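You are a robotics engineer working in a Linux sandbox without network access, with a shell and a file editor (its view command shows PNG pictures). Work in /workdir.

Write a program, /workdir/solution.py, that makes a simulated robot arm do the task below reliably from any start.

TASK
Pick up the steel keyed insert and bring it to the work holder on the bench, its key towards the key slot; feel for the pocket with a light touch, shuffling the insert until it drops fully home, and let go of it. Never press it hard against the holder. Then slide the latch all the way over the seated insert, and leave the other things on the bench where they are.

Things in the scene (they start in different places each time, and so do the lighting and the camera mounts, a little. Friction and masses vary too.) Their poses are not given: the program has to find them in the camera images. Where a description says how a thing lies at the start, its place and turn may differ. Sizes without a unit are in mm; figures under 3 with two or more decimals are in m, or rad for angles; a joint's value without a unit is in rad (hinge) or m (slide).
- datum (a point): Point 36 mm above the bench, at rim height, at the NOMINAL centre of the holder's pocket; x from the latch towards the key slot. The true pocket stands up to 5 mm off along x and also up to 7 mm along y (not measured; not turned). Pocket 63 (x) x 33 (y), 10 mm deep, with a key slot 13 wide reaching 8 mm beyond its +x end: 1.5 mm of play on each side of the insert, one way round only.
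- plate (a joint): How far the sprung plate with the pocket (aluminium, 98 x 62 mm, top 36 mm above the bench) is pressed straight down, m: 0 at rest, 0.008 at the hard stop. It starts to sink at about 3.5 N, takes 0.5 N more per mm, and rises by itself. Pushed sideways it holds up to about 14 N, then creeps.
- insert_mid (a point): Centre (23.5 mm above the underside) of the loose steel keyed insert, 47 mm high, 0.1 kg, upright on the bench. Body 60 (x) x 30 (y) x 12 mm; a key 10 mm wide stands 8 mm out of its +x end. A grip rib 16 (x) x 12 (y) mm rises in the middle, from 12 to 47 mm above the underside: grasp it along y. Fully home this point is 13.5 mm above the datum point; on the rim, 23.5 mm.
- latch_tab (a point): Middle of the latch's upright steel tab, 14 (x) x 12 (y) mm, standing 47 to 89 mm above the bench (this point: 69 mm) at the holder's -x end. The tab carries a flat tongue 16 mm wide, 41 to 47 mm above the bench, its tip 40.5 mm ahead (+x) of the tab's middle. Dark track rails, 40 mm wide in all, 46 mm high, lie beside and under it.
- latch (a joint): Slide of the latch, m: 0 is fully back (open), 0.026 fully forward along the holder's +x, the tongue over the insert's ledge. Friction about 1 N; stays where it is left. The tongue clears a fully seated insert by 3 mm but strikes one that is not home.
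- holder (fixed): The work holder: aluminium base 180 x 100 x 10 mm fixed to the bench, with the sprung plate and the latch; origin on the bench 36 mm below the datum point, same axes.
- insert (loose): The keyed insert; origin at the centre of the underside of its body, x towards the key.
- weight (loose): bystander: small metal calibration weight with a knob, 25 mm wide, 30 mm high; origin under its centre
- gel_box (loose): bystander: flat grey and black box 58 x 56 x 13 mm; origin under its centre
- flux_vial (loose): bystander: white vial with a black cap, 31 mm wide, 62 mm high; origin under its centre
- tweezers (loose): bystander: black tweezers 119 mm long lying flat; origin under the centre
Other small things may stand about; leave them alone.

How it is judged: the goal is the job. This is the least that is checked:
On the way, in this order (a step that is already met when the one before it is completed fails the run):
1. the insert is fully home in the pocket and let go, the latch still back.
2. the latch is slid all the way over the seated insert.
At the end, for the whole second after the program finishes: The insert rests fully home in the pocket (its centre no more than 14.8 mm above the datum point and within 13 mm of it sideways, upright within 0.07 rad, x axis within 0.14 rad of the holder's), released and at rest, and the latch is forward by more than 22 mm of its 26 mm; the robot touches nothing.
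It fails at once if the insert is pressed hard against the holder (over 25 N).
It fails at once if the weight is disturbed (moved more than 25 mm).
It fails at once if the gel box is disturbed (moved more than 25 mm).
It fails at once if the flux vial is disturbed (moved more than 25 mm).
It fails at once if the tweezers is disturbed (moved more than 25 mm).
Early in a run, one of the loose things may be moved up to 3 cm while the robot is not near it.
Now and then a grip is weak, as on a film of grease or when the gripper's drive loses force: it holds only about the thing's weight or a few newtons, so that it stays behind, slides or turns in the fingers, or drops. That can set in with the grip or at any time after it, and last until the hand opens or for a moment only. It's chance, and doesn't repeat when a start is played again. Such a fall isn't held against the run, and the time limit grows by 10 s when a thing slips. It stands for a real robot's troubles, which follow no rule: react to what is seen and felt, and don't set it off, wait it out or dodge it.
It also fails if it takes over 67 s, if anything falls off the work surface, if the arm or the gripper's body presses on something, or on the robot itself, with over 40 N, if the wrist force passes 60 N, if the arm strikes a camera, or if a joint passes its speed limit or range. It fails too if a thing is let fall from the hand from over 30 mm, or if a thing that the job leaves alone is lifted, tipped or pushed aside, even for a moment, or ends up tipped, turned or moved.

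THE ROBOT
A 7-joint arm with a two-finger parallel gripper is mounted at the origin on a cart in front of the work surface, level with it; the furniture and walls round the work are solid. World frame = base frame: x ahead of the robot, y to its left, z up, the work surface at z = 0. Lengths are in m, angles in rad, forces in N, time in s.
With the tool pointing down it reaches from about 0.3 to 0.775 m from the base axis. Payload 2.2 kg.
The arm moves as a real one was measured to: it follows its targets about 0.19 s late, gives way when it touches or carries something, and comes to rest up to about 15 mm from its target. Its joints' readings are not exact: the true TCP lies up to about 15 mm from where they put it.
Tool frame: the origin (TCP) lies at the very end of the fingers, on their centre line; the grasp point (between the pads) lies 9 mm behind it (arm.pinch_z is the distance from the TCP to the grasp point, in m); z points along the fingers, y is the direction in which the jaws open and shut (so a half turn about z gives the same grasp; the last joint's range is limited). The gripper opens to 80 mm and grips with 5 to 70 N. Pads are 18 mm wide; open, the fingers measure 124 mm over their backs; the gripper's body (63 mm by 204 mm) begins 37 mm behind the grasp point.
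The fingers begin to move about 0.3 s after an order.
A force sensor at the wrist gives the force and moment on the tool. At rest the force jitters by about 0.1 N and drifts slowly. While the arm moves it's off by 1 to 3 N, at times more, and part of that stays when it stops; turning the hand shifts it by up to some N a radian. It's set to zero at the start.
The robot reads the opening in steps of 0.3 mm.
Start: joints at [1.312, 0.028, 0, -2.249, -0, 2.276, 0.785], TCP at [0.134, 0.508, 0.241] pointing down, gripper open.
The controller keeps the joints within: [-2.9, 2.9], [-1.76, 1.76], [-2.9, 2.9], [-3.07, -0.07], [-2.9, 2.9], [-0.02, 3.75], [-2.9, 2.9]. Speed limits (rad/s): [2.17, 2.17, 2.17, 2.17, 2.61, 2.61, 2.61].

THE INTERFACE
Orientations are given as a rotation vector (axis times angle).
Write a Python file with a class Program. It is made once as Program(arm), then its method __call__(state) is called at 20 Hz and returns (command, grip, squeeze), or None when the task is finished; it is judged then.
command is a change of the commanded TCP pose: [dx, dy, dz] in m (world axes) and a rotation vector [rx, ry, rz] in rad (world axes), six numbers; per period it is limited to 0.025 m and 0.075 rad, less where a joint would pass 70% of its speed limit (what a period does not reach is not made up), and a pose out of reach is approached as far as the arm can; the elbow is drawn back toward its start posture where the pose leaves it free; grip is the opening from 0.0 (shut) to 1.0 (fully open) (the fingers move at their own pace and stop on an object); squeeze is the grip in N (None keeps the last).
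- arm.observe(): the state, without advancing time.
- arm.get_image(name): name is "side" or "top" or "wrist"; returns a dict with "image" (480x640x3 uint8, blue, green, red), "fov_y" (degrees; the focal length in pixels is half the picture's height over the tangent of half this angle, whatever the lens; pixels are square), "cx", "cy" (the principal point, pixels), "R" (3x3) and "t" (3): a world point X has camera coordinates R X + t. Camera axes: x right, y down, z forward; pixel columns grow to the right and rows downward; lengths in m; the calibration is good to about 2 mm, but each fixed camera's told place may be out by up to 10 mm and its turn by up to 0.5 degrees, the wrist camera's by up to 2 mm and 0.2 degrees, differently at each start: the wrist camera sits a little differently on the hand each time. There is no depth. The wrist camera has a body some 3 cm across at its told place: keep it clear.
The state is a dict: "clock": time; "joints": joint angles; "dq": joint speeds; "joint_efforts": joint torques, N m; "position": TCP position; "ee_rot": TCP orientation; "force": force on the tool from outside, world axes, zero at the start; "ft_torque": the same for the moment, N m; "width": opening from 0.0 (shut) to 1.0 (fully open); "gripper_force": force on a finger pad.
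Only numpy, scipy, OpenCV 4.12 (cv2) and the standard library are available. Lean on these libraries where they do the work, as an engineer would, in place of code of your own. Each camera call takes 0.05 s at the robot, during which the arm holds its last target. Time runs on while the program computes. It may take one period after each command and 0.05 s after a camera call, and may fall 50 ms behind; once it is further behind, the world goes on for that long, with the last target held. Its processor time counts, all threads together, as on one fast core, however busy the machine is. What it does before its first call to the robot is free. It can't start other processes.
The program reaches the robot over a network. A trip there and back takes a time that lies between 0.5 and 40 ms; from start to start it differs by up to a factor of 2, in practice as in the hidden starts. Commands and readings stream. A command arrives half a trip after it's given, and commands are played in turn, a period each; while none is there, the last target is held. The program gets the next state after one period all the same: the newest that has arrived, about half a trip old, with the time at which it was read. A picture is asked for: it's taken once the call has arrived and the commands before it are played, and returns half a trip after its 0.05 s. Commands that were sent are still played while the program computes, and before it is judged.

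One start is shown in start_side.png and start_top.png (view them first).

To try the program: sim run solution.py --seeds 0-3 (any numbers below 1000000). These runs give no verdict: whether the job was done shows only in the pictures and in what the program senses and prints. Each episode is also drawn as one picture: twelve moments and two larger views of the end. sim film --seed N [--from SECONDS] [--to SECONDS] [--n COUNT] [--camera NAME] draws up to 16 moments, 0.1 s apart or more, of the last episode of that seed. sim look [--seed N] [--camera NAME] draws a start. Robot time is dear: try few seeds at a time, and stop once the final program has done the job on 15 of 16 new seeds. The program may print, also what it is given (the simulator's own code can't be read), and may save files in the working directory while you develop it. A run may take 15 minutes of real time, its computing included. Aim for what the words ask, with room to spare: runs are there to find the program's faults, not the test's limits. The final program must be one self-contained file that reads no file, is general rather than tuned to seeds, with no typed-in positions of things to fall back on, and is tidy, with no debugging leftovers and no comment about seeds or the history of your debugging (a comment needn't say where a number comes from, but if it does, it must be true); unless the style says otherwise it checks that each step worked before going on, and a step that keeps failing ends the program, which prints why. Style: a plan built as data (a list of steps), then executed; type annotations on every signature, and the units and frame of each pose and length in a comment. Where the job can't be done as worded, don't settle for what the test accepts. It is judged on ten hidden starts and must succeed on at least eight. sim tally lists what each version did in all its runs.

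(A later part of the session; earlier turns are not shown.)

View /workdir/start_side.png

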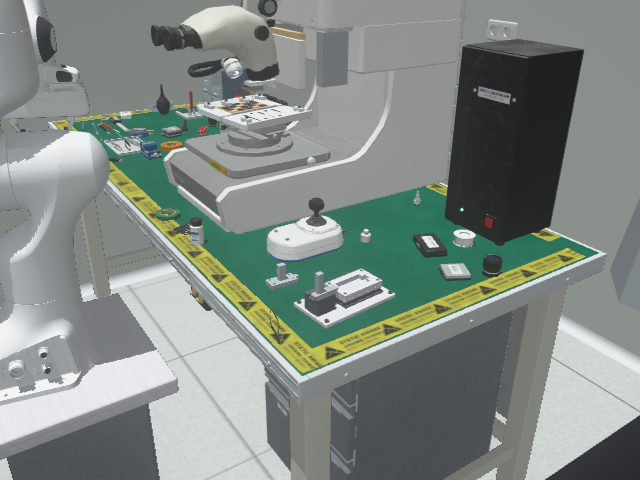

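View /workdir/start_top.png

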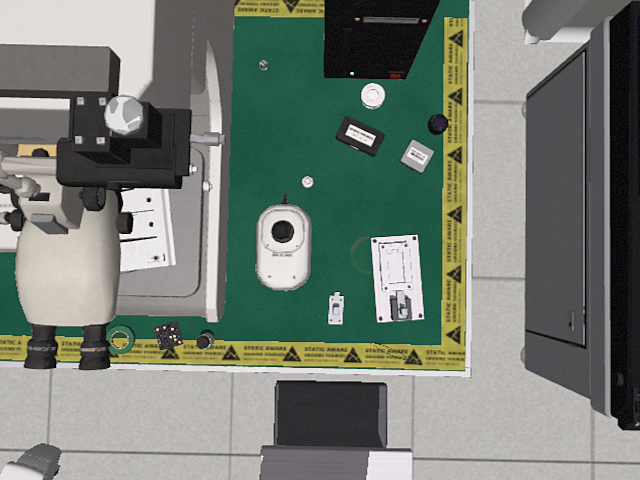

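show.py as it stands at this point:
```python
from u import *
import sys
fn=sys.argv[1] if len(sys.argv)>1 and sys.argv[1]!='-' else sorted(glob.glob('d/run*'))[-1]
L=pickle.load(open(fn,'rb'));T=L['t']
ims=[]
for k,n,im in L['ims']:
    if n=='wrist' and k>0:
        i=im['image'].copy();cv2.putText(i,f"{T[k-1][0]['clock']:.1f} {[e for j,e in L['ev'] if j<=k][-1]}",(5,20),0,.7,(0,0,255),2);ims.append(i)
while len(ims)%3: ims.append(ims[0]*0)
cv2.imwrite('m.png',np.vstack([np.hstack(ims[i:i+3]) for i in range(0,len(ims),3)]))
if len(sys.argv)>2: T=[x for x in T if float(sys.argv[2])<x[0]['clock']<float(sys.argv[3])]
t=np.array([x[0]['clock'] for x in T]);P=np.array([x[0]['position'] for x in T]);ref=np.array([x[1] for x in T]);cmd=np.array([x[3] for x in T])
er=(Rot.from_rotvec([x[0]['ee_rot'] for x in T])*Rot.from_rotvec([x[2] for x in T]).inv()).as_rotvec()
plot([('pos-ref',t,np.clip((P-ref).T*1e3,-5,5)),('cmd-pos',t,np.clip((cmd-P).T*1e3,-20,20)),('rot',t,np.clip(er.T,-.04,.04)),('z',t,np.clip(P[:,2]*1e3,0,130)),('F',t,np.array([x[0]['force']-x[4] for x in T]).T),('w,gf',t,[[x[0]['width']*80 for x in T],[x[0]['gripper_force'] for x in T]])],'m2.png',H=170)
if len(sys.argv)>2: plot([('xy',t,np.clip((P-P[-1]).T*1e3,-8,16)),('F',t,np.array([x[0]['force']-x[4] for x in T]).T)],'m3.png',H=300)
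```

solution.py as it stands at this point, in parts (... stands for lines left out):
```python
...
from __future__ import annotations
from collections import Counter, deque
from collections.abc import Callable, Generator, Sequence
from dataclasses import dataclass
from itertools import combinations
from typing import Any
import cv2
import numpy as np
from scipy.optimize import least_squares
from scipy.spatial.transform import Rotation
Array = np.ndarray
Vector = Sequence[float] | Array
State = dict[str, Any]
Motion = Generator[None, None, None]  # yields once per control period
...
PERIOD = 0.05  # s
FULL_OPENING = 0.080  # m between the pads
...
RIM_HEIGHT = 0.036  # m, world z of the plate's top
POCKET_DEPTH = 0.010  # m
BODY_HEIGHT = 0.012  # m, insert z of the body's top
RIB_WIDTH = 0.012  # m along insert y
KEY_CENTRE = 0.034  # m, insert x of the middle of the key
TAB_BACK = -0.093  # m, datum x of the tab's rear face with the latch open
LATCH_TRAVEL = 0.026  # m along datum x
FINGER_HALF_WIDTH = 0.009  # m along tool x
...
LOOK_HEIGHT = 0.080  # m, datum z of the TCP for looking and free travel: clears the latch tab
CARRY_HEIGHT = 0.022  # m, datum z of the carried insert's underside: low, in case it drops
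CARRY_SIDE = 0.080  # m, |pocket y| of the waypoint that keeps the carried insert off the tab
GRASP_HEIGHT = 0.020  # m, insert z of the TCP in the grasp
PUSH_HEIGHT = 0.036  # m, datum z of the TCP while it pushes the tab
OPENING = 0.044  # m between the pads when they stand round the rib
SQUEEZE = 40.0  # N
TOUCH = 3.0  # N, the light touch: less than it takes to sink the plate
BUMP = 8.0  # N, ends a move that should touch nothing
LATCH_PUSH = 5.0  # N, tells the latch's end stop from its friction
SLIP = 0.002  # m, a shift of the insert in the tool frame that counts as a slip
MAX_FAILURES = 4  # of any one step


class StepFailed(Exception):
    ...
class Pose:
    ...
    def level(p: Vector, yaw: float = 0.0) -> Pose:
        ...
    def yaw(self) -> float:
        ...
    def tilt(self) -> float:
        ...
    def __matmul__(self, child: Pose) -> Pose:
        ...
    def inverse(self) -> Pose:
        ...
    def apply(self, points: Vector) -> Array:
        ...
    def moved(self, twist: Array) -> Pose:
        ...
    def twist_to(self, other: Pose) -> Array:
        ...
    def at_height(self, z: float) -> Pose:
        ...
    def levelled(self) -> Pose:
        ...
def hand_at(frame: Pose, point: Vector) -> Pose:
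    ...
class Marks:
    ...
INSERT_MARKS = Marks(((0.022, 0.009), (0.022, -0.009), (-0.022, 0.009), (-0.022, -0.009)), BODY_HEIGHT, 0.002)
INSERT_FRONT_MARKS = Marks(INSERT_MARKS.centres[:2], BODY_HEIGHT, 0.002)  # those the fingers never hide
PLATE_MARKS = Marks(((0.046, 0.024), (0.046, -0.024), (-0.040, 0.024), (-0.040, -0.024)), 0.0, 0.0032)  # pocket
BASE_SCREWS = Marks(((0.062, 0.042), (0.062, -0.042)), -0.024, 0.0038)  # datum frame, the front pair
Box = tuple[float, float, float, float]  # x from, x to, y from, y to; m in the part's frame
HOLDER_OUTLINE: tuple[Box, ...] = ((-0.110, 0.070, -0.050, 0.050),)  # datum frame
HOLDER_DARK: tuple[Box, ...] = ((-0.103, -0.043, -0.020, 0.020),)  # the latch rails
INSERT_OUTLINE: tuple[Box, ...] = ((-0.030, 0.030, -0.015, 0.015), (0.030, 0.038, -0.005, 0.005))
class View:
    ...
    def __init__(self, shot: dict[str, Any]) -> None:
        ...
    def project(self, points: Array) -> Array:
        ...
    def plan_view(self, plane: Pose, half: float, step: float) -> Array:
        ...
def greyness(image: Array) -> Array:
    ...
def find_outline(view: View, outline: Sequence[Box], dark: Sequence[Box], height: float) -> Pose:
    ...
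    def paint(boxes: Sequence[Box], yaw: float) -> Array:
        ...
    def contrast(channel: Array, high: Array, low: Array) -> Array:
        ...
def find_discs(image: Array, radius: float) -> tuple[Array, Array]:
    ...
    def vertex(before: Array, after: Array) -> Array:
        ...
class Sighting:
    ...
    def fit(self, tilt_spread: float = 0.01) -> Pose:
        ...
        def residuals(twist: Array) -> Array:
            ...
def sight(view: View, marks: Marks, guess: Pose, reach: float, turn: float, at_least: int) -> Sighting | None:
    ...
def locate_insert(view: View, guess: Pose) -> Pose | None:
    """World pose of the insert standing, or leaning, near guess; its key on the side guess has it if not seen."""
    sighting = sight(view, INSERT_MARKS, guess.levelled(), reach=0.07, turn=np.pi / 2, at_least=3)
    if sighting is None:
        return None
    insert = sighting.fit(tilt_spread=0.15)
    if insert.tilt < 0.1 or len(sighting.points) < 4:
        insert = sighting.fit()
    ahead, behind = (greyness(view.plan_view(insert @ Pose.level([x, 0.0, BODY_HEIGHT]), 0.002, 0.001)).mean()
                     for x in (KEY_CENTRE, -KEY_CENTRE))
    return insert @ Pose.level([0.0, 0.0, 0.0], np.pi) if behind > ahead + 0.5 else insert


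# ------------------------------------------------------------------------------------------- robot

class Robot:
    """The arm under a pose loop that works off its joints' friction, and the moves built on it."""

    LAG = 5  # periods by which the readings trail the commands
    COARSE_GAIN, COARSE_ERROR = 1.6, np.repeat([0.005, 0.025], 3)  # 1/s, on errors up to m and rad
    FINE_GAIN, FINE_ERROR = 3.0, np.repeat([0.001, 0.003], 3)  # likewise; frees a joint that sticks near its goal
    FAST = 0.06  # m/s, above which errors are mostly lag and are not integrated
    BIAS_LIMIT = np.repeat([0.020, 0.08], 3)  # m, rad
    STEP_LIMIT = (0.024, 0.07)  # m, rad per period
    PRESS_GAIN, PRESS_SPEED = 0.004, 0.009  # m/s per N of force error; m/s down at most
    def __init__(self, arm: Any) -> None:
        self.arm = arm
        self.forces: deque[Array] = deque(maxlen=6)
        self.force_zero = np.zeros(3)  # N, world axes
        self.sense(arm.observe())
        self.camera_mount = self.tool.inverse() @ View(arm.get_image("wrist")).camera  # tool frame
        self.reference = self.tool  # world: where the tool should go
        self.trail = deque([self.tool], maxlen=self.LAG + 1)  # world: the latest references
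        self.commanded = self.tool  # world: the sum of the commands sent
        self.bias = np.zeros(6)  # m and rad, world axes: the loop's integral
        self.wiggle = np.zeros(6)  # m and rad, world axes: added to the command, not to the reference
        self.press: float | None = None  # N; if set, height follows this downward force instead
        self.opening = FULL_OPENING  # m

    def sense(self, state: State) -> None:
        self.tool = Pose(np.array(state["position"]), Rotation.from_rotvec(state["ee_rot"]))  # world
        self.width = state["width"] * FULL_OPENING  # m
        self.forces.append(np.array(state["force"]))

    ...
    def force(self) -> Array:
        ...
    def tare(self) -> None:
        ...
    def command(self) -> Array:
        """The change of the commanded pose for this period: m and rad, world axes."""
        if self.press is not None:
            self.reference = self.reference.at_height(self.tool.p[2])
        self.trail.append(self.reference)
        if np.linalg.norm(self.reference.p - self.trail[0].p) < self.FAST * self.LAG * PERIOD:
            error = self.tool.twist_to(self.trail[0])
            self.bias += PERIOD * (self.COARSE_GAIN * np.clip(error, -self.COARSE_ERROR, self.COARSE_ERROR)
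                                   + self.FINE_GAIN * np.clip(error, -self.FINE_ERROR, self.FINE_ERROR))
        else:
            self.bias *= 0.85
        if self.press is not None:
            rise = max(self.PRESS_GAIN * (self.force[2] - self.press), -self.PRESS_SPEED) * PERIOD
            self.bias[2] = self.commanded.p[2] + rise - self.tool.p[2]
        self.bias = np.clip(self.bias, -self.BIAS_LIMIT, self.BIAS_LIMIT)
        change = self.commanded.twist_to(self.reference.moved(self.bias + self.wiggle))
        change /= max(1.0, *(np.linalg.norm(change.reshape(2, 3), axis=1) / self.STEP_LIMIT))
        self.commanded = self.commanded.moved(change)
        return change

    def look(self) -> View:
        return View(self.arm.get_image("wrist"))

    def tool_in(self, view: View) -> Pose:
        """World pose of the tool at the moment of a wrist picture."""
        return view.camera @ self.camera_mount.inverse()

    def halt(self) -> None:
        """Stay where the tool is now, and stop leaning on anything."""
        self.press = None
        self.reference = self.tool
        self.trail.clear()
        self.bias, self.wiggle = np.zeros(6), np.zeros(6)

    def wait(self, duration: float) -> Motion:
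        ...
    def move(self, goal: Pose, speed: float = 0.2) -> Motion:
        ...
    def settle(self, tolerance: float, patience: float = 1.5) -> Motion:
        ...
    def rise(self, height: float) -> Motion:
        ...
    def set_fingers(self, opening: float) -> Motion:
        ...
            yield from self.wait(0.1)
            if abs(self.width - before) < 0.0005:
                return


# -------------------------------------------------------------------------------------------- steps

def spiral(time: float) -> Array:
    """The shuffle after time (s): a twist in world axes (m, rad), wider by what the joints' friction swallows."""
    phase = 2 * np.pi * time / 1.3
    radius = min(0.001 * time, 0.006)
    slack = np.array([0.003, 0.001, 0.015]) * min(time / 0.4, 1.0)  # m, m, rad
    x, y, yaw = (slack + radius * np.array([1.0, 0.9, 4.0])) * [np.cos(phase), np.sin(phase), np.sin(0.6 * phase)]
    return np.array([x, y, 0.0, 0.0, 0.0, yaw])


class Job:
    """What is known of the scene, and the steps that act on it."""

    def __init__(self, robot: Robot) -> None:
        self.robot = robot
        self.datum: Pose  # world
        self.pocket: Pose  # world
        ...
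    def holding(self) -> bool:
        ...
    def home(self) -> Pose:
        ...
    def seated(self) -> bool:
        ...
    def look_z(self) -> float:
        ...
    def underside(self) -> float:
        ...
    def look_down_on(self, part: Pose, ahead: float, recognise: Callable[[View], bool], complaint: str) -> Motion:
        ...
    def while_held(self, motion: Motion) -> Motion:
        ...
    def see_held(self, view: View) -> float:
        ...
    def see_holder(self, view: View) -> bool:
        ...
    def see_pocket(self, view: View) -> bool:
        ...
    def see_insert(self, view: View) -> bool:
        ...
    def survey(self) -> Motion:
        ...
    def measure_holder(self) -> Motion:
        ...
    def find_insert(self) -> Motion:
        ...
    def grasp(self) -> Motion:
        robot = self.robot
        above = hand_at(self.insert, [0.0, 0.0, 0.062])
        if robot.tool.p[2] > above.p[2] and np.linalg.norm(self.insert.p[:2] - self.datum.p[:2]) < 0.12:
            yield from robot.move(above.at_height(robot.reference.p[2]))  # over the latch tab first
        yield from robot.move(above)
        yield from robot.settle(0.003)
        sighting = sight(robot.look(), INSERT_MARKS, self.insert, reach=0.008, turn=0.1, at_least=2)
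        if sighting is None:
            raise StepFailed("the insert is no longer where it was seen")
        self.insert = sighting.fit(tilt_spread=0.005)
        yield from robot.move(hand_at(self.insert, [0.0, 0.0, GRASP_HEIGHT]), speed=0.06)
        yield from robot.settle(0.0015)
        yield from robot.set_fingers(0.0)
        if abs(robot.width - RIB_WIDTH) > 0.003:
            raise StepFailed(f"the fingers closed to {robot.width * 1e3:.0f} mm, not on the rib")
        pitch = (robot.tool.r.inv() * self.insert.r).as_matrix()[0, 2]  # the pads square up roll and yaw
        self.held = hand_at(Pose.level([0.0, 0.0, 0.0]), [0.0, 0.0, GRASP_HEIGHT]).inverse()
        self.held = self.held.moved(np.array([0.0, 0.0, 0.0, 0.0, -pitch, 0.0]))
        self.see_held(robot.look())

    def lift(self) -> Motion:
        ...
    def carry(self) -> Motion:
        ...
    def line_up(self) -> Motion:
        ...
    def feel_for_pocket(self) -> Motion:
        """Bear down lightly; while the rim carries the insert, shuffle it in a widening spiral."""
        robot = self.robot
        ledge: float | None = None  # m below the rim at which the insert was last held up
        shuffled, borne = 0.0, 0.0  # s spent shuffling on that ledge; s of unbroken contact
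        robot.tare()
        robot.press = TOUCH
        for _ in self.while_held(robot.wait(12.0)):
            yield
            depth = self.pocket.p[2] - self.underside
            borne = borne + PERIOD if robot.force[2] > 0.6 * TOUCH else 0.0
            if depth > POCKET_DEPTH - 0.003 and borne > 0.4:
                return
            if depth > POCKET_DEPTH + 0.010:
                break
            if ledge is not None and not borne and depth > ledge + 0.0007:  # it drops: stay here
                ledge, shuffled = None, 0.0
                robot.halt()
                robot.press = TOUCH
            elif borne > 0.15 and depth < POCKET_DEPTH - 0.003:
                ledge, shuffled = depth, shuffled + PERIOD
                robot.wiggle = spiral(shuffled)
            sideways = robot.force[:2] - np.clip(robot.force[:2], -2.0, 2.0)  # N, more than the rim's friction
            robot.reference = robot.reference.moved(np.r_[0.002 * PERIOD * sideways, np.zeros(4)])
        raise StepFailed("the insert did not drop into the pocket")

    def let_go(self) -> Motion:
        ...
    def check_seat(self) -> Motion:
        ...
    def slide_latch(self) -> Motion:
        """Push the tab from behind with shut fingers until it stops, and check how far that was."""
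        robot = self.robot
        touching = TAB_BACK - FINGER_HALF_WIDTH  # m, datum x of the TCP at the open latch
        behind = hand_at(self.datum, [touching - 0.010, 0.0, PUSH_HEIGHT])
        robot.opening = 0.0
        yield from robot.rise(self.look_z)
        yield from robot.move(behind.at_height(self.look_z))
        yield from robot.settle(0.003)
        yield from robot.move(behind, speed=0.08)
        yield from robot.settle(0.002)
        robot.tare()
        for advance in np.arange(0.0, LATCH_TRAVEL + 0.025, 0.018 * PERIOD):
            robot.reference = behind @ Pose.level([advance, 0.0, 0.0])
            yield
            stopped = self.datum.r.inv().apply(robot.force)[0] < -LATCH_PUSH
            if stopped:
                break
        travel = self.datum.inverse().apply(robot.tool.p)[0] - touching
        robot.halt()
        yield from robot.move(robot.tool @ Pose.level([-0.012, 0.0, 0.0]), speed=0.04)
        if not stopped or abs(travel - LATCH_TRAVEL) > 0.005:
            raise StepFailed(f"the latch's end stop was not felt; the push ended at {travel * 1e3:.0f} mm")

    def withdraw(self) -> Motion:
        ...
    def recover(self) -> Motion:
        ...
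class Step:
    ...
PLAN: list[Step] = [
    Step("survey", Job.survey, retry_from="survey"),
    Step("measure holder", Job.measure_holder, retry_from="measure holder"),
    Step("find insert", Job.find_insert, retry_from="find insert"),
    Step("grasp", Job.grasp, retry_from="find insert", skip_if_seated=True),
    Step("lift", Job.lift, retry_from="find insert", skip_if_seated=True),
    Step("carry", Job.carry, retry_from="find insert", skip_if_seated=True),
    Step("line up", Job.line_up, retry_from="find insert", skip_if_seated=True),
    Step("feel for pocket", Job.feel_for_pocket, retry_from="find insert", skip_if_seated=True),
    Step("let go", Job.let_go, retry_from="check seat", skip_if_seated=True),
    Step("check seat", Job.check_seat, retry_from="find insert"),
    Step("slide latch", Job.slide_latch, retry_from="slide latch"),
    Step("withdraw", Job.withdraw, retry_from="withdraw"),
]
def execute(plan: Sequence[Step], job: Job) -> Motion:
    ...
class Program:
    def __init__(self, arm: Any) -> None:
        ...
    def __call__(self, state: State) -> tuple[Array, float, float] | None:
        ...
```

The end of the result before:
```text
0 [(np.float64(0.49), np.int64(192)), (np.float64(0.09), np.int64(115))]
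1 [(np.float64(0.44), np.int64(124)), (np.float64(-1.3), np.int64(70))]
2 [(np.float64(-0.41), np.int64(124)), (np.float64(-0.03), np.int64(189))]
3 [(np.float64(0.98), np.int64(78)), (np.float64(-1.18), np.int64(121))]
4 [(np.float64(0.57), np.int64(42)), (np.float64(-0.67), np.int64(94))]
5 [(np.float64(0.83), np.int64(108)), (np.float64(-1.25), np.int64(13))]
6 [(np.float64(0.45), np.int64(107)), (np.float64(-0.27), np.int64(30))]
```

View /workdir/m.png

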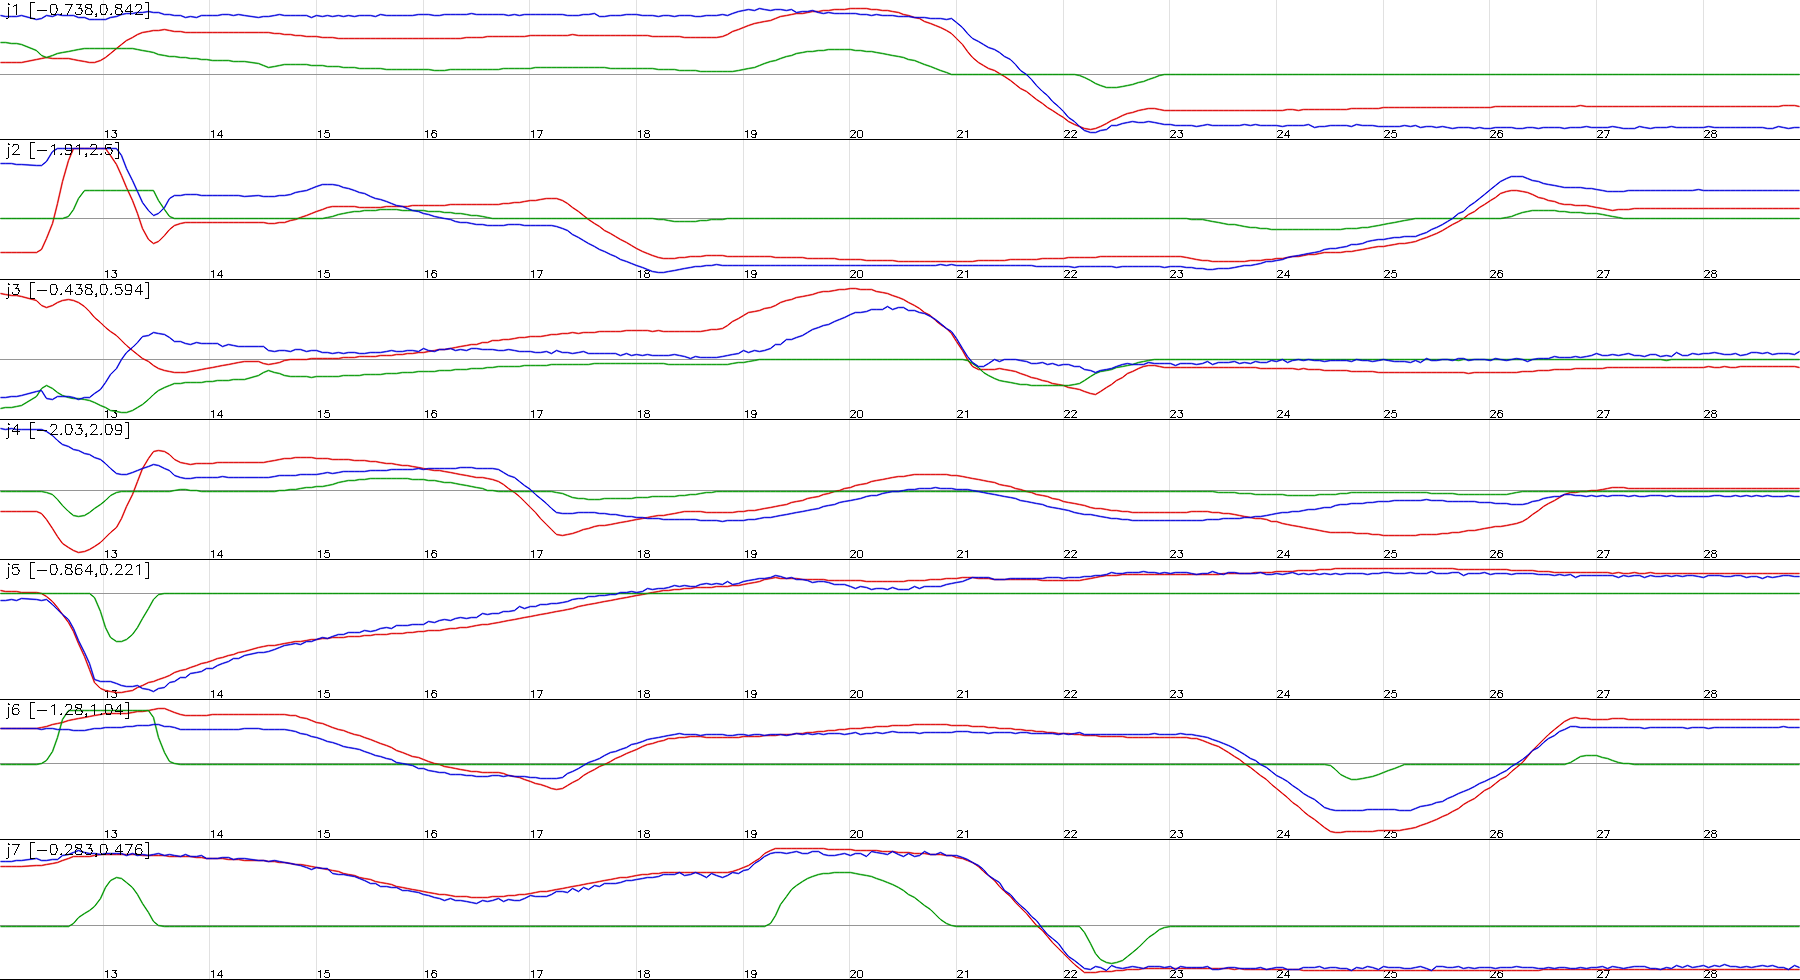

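```bash
cd /workdir; cp solution.py v2.py; python3 - <<'E'
s=open('solution.py').read()
def rep(a,b):
    global s
    assert s.count(a)>=1,a
    s=s.replace(a,b)
rep('''class Robot:''','''class FrictionLead:
    """How far the command has to lead the tool for the arm's springs to overcome its joints' friction."""

    # Per joint: modified Denavit-Hartenberg a (m), d (m) and alpha (rad).
    LINKS = ((0.0, 0.333, 0.0), (0.0, 0.0, -np.pi / 2), (0.0, 0.316, np.pi / 2), (0.0825, 0.0, np.pi / 2),
             (-0.0825, 0.384, -np.pi / 2), (0.0, 0.0, np.pi / 2), (0.088, 0.0, np.pi / 2))
    # Rough values that match logged moves; the pose loop makes up the rest.
    JOINT_STIFFNESS = np.diag([40.0, 30.0, 50.0, 25.0, 35.0, 25.0, 10.0])  # N m/rad
    TOOL_STIFFNESS = np.diag([400.0, 400.0, 400.0, 15.0, 15.0, 15.0])  # N/m, N m/rad
    FRICTION = np.array([0.5, 0.75, 0.25, 0.7, 0.4, 0.7, 0.3])  # N m
    REVERSAL = 0.0008  # rad of intended joint motion over which its friction builds up

    def __init__(self) -> None:
        self.direction = np.zeros(7)  # -1 to 1 per joint

    def jacobian(self, joints: Array, tcp: Array) -> Array:
        """Tool twist (world axes) per joint motion, at the joints' angles (rad) and the world TCP (m)."""
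        frame, columns = Pose.level([0.0, 0.0, 0.0]), []
        for (a, d, alpha), angle in zip(self.LINKS, joints):
            frame = frame @ Pose(np.array([a, 0.0, 0.0]), Rotation.from_rotvec([alpha, 0.0, 0.0]))
            frame = frame @ Pose.level([0.0, 0.0, d], angle)
            axis = frame.r.as_matrix()[:, 2]
            columns.append(np.r_[np.cross(axis, tcp - frame.p), axis])
        return np.array(columns).T

    def update(self, joints: Array, tcp: Array, intent: Array) -> Array:
        """The lead for this period's intended motion; both are twists in world axes (m, rad)."""
        jacobian = self.jacobian(joints, tcp)
        self.direction = np.clip(self.direction + np.linalg.pinv(jacobian) @ intent / self.REVERSAL, -1.0, 1.0)
        stiffness = self.JOINT_STIFFNESS + jacobian.T @ self.TOOL_STIFFNESS @ jacobian
        return jacobian @ np.linalg.solve(stiffness, self.FRICTION * self.direction)


class Robot:''')
a=s.index('        if self.press is not None:');b=s.index('        change /= max')
s=s[:a]+'''        if self.press is not None:
            rise = max(self.PRESS_GAIN * (self.force[2] - self.press), -self.PRESS_SPEED) * PERIOD
            self.reference = self.reference.at_height(self.reference.p[2] + rise)
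        intent = self.trail[-1].twist_to(self.reference)
        self.trail.append(self.reference)
        error = self.tool.twist_to(self.trail[0])
        if self.press is not None and self.force[2] > 0.3 * self.press:  # in contact the height is not ours to set
            intent[2] = error[2] = 0.0
        if np.linalg.norm(self.reference.p - self.trail[0].p) < self.FAST * self.LAG * PERIOD:
            self.bias += PERIOD * (self.COARSE_GAIN * np.clip(error, -self.COARSE_ERROR, self.COARSE_ERROR)
                                   + self.FINE_GAIN * np.clip(error, -self.FINE_ERROR, self.FINE_ERROR))
        else:
            self.bias *= 0.95
        self.bias = np.clip(self.bias, -self.BIAS_LIMIT, self.BIAS_LIMIT)
        lead = self.friction.update(self.joints, self.tool.p, intent)
        change = self.commanded.twist_to(self.reference.moved(self.bias + lead))
'''+s[b:]
rep("FINE_GAIN, FINE_ERROR = 3.0,","FINE_GAIN, FINE_ERROR = 1.5,")
rep("        self.wiggle = np.zeros(6)  # m and rad, world axes: added to the command, not to the reference\n","        self.friction = FrictionLead()\n")
rep("        self.width = state","        self.joints = np.array(state[\"joints\"])  # rad\n        self.width = state")
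rep('''        self.trail.clear()
        self.bias, self.wiggle = np.zeros(6), np.zeros(6)
''','''        self.trail.extend([self.tool] * self.trail.maxlen)
        self.bias = np.zeros(6)
''')
a=s.index('def spiral');b=s.index('class Job:')
s=s[:a]+'''def spiral(time: float) -> Array:
    """The shuffle's offset after time (s): a twist in world axes (m, rad)."""
    radius = min(0.0011 * time, 0.006)
    phase = 2 * np.pi * time / 1.6
    return radius * np.array([np.cos(phase), np.sin(phase), 0.0, 0.0, 0.0, 4.0 * np.sin(0.6 * phase)])


'''+s[b:]
a=s.index('        ledge: float | None');b=s.index('        raise StepFailed("the insert did not drop')
s=s[:a]+'''        ledge: float | None = None  # m below the rim at which the insert is held up
        shuffled, borne = 0.0, 0.0  # s spent shuffling on that ledge; s of unbroken contact
        robot.tare()
        robot.press = TOUCH
        for _ in self.while_held(robot.wait(11.0)):
            yield
            depth = self.pocket.p[2] - self.underside
            borne = borne + PERIOD if robot.force[2] > 0.5 * TOUCH else 0.0
            if depth > POCKET_DEPTH - 0.003 and borne > 0.4:
                return
            if depth > POCKET_DEPTH + 0.010:
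                break
            shift = np.zeros(6)
            if ledge is None:
                if borne > 0.15 and depth < POCKET_DEPTH - 0.003:
                    ledge, shuffled = depth, 0.0
            elif not borne and depth > ledge + 0.001:  # it drops in: stay where it is
                ledge = None
                shift = robot.reference.twist_to(robot.tool) * [1, 1, 0, 0, 0, 1]
            else:
                shift = spiral(shuffled + PERIOD) - spiral(shuffled)
                shuffled += PERIOD
            shift[:2] += 0.002 * PERIOD * (robot.force[:2] - np.clip(robot.force[:2], -2.0, 2.0))  # yield to walls
            robot.reference = robot.reference.moved(shift)
'''+s[b:]
rep("TOUCH = 3.0 ","TOUCH = 2.6 ")
open('solution.py','w').write(s)
E
cat solution.py hooks.py inj1.py > dev.py; sim run dev.py --seeds 9-10; python3 show.py - 12 25; cp m3.png m4.png; python3 show.py
```

View /workdir/m4.png

View /workdir/m2.png

```text
seed 9: ran (34.63 s, 0.35 s of it while the program computed)
  peaks (forces smoothed over 0.04 s; joint_speed as a share of its limit): {'wrist_N': 5.84, 'joint_speed': 0.36}
  printed:
      0.2 survey [ 579.96 -127.78   36.  ] y0.175 t0.000 [459.56  48.89   0.  ] y0.000 t0.000
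      3.8 measure holder [ 574.2  -139.28   40.81] y0.134 t0.000 off [-1.17  6.36  0.  ]
      5.8 find insert [473.62  46.67   4.01] y0.042 t0.000
     10.5 grasp [-0.79  1.   18.54] y0.005 t0.001 w11.6
     11.8 lift [-0.8   1.02 18.57] y0.003 t0.001 w11.6
    inject [ 2.02 -2.86  0.  ]
     15.0 line up [-1.83  2.63 27.53] y-0.008 t0.004 F[ 0.26 -0.09  0.05] held [-0.9   1.02 18.75]
     24.3 feel for pocket [-2.92  3.51 -0.34] y0.014 t0.004 F[-0.41  0.53  3.26] held [-0.9   1.02 18.75]
     26.9 check seat [-1.09 -0.61 -0.3 ] y0.027 t0.002
     32.4 slide latch 27.523161580064425
    Done: the insert is home and the latch is over it
    d/run_1799219630.531.pkl
seed 10: ran (36.44 s, 0.46 s of it while the program computed)
  peaks (forces smoothed over 0.04 s; joint_speed as a share of its limit): {'wrist_N': 6.75, 'joint_speed': 0.35}
  printed:
      0.3 survey [ 547.6  -176.31   36.  ] y0.175 t0.000 [420.44  66.     0.  ] y0.000 t0.000
      3.9 measure holder [ 547.38 -193.6    39.38] y0.176 t0.000 off [-3.02 -2.81  0.  ]
      6.2 find insert [433.6   40.2    2.66] y0.038 t0.001
     11.0 grasp [-0.85 -0.96 18.7 ] y-0.001 t0.000 w11.6
     12.3 lift [-0.76 -0.96 18.56] y-0.002 t0.000 w11.6
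    inject [ 1.95 -2.91  0.  ]
     16.6 line up [-0.1   2.68 29.64] y-0.012 t0.005 F[-0.12 -0.04 -0.04] held [-0.87 -1.   18.8 ]
     26.0 feel for pocket [-2.93  3.03  0.11] y0.010 t0.005 F[0.22 0.63 2.57] held [-0.87 -1.   18.8 ]
     28.6 check seat [-1.25 -0.85 -0.64] y0.018 t0.001
     34.2 slide latch 28.659677731109966
    Done: the insert is home and the latch is over it
    d/run_1799219630.028.pkl
seed 9 drawn, picture: /workdir/pics/film_14_9.png
seed 10 drawn, picture: /workdir/pics/film_14_10.png
2 run
```

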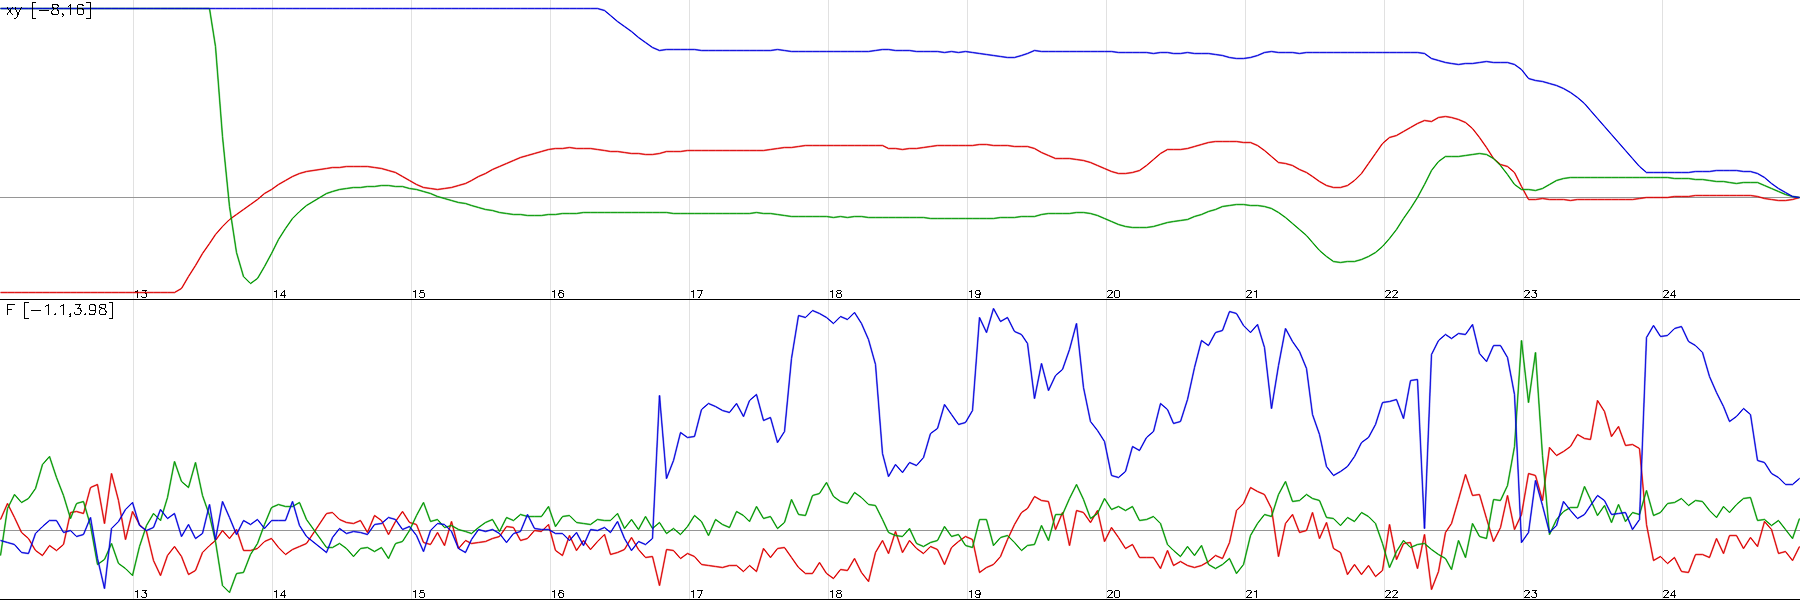

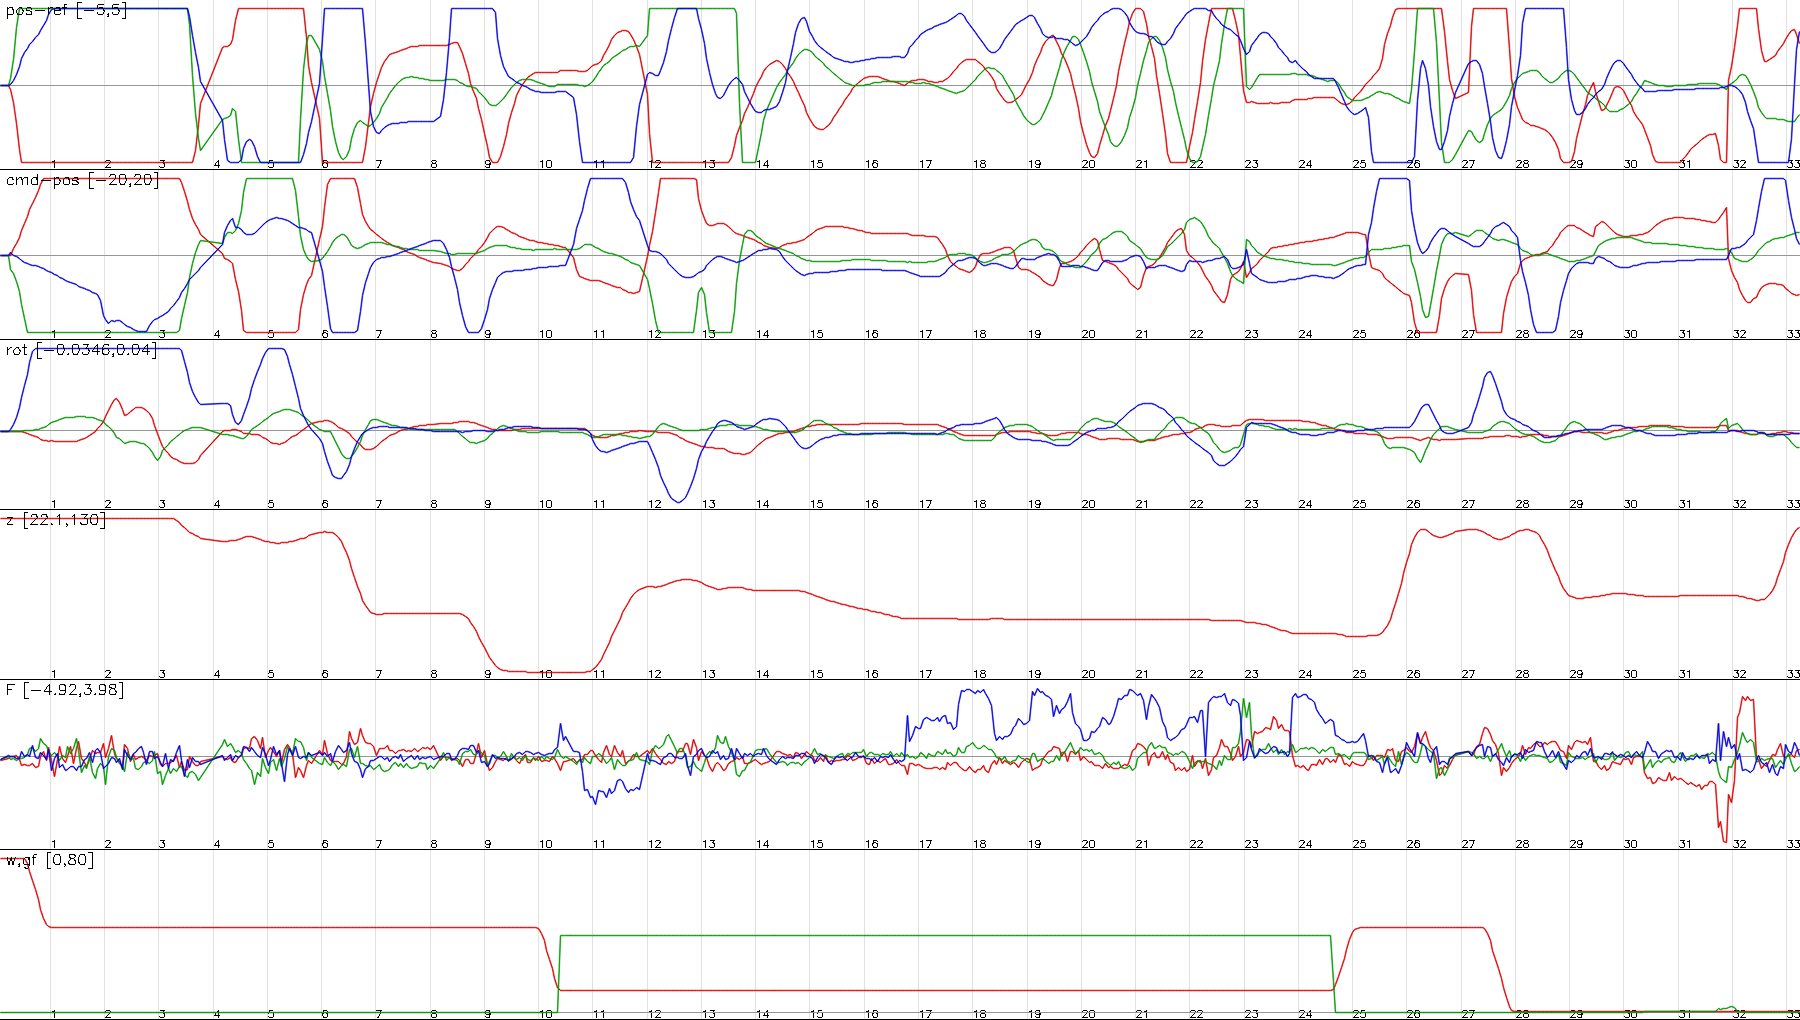

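```bash
cd /workdir; python3 - <<'E'
s=open('solution.py').read()
def rep(a,b):
    global s
    assert s.count(a)>=1,a
    s=s.replace(a,b)
rep('''  # in contact the height is not ours to set
            intent[2] = error[2] = 0.0
        if np''','''  # contact: force sets the height
            intent[2] = 0.0
        elif np''')
rep("[0.5, 0.75, 0.25, 0.7, 0.4, 0.7, 0.3]","[0.65, 0.75, 0.4, 0.7, 0.4, 0.7, 0.3]")
rep("REVERSAL = 0.0008","REVERSAL = 0.0005")
rep('''        yield from robot.settle(0.003)
        sighting''','''        yield from robot.settle(0.005)
        sighting''')
rep("radius = min(0.0011 * time, 0.006)","radius = min(0.003 * time, 0.001 + 0.0008 * time, 0.006)")
open('solution.py','w').write(s)
E
cat > inj2.py <<'E'
_P2=Program
class Program(_P2):
    def __init__(s,arm):
        super().__init__(arm);s.k0=None
    def __call__(s,st):
        o=super().__call__(st)
        k=len(LOG['t']);ev=dict((n,j) for j,n in LOG['ev'][::-1])
        if o is not None and WHEN[0] in ev and 0<=k-ev[WHEN[0]]-WHEN[1]<5: o=(o[0],.3,o[2])
        return o
E
i=11; for w in "'carry',8" "'carry',26" "'carry',36" "'lift',8"; do (cat solution.py hooks.py; echo "WHEN=($w)"; cat inj2.py) > dev$i.py; sim run dev$i.py --seeds $i; i=$((i+1)); done; cat solution.py hooks.py inj1.py > dev.py; sim run dev.py --seeds 15; python3 show.py - 12 25
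```

View /workdir/m3.png

```text
seed 11: ran (24.62 s, 0.2 s of it while the program computed)
  peaks (forces smoothed over 0.04 s; joint_speed as a share of its limit): {'wrist_N': 16.65, 'joint_speed': 0.39}
  printed:
      0.3 survey [ 486.93 -103.51   36.  ] y-0.175 t0.000 [405.78 124.67   0.  ] y-0.349 t0.000
      3.5 measure holder [ 495.28 -104.21   38.44] y-0.194 t0.000 off [-6.83  6.9   0.  ]
      5.4 find insert [415.31 148.64   2.42] y-0.240 t0.001
    'grasp' failed: the arm stopped 8 mm short of its goal
      9.5 find insert [415.75 148.23   2.8 ] y-0.241 t0.001
    'grasp' failed: the hand met something in its way
     14.4 find insert [415.76 148.15   2.72] y-0.242 t0.000
    'grasp' failed: the hand met something in its way
     19.2 find insert [415.76 148.14   2.74] y-0.241 t0.001
    'grasp' failed: the hand met something in its way
    Giving up: 'grasp' failed 4 times
    d/run_1799219746.663.pkl
seed 11 drawn, picture: /workdir/pics/film_15_11.png
1 run
seed 12: ran (39.38 s, 0.25 s of it while the program computed)
  peaks (forces smoothed over 0.04 s; joint_speed as a share of its limit): {'wrist_N': 43.78, 'joint_speed': 0.42}
  printed:
      0.2 survey [ 592.09 -164.18   36.  ] y-0.175 t0.000 [464.44  51.33   0.  ] y-0.524 t0.000
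      3.9 measure holder [ 590.33 -185.37   41.96] y-0.131 t0.000 off [-5.21 -3.21  0.  ]
      6.0 find insert [457.48  48.29   4.79] y-0.423 t0.002
     10.6 grasp [-1.35  0.21 17.59] y0.000 t0.000 w11.6
     11.9 lift [-1.33  0.21 17.57] y-0.001 t0.000 w11.6
    'carry' failed: the insert slipped out of the fingers
     16.6 find insert [ 545.51 -180.5    41.27] y-1.680 t0.022
    'grasp' failed: the hand met something in its way
     22.3 find insert [ 517.98 -205.75   28.52] y0.524 t0.005
    'grasp' failed: the hand met something in its way
     29.1 find insert [ 495.83 -191.78  -16.92] y0.530 t0.009
    'grasp' failed: the insert is no longer where it was seen
     35.0 find insert [ 534.96 -142.74  -71.65] y-0.109 t0.004
    'grasp' failed: the hand met something in its way
    Giving up: 'grasp' failed 4 times
    d/run_1799219812.174.pkl
seed 12 drawn, picture: /workdir/pics/film_16_12.png
1 run
seed 13: ran (34.41 s, 0.33 s of it while the program computed)
  peaks (forces smoothed over 0.04 s; joint_speed as a share of its limit): {'wrist_N': 7.36, 'joint_speed': 0.35}
  printed:
      0.3 survey [ 584.   -160.13   36.  ] y-0.175 t0.000 [422.89  90.44   0.  ] y-0.175 t0.000
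      4.0 measure holder [ 573.75 -169.12   40.99] y-0.096 t0.000 off [-7.78  7.06  0.  ]
      6.2 find insert [416.76  52.72   4.63] y-0.132 t0.002
     11.0 grasp [-1.21  1.19 17.46] y0.002 t0.001 w11.6
     12.4 lift [-1.16  1.17 17.4 ] y0.003 t0.001 w11.6
     16.3 line up [ 0.67  1.11 21.28] y-0.014 t0.008 F[ 0.   -0.03 -0.94] held [-2.81  3.71 38.56]
     24.5 feel for pocket [0.16 2.09 2.3 ] y-0.014 t0.015 F[-0.69 -0.04  3.08] held [-2.81  3.71 38.56]
     26.9 check seat [-1.03  1.55 -0.29] y-0.001 t0.001
     32.1 slide latch 24.417142607845463
    Done: the insert is home and the latch is over it
    d/run_1799219888.280.pkl
seed 13 drawn, picture: /workdir/pics/film_17_13.png
1 run
seed 14: ran (37.56 s, 0.23 s of it while the program computed)
  peaks (forces smoothed over 0.04 s; joint_speed as a share of its limit): {'wrist_N': 6.71, 'joint_speed': 0.41}
  printed:
      0.2 survey [ 628.49 -111.6    36.  ] y0.175 t0.000 [420.44 107.56   0.  ] y0.175 t0.000
      3.8 measure holder [ 629.03 -133.48   41.51] y0.169 t0.000 off [-1.84  1.34  0.  ]
      6.1 find insert [449.81  90.34   4.07] y0.201 t0.001
     10.8 grasp [-1.16  0.74 18.1 ] y0.005 t0.001 w11.6
    'lift' failed: the insert slipped out of the fingers
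     14.5 find insert [443.14 107.18   2.96] y-0.210 t0.001
     19.0 grasp [-2.01  0.79 17.49] y-0.001 t0.001 w11.6
     20.4 lift [-2.02  0.8  17.61] y-0.001 t0.001 w11.8
     24.0 line up [ 1.89  4.91 27.54] y-0.000 t0.005 F[-0.06 -0.11 -0.01] held [-2.16  0.75 17.88]
     27.5 feel for pocket [-0.81  0.32 -0.05] y0.003 t0.003 F[-0.21  0.15  2.33] held [-2.16  0.75 17.88]
     30.1 check seat [-1.06 -0.84 -0.28] y-0.005 t0.001
     35.4 slide latch 26.385277440857966
    Done: the insert is home and the latch is over it
    d/run_1799219963.721.pkl
seed 14 drawn, picture: /workdir/pics/film_18_14.png
1 run
seed 15: ran (34.96 s, 0.17 s of it while the program computed)
  peaks (forces smoothed over 0.04 s; joint_speed as a share of its limit): {'wrist_N': 7.9, 'joint_speed': 0.47}
  printed:
      0.2 survey [ 644.67 -164.18   36.  ] y-0.175 t0.000 [449.78   2.44   0.  ] y-0.349 t0.000
      4.0 measure holder [ 644.86 -178.58   42.27] y-0.178 t0.000 off [-6.19 -1.54  0.  ]
      6.1 find insert [477.    10.08   4.73] y-0.279 t0.000
     10.6 grasp [-2.04 -1.44 17.71] y0.003 t0.001 w11.6
     12.0 lift [-2.04 -1.42 17.72] y0.002 t0.001 w11.6
    inject [-1.74 -3.04  0.  ]
     15.7 line up [-0.41  3.73 26.59] y-0.011 t0.009 F[ 0.01  0.06 -0.21] held [-2.   -1.52 17.69]
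     24.8 feel for pocket [ 3.08  3.22 -0.21] y0.006 t0.007 F[-0.81  0.66  2.23] held [-2.   -1.52 17.69]
     27.5 check seat [ 1.08 -0.87 -0.17] y0.019 t0.001
     32.8 slide latch 22.756460729349357
    Done: the insert is home and the latch is over it
    d/run_1799220043.741.pkl
seed 15 drawn, picture: /workdir/pics/film_19_15.png
1 run
```

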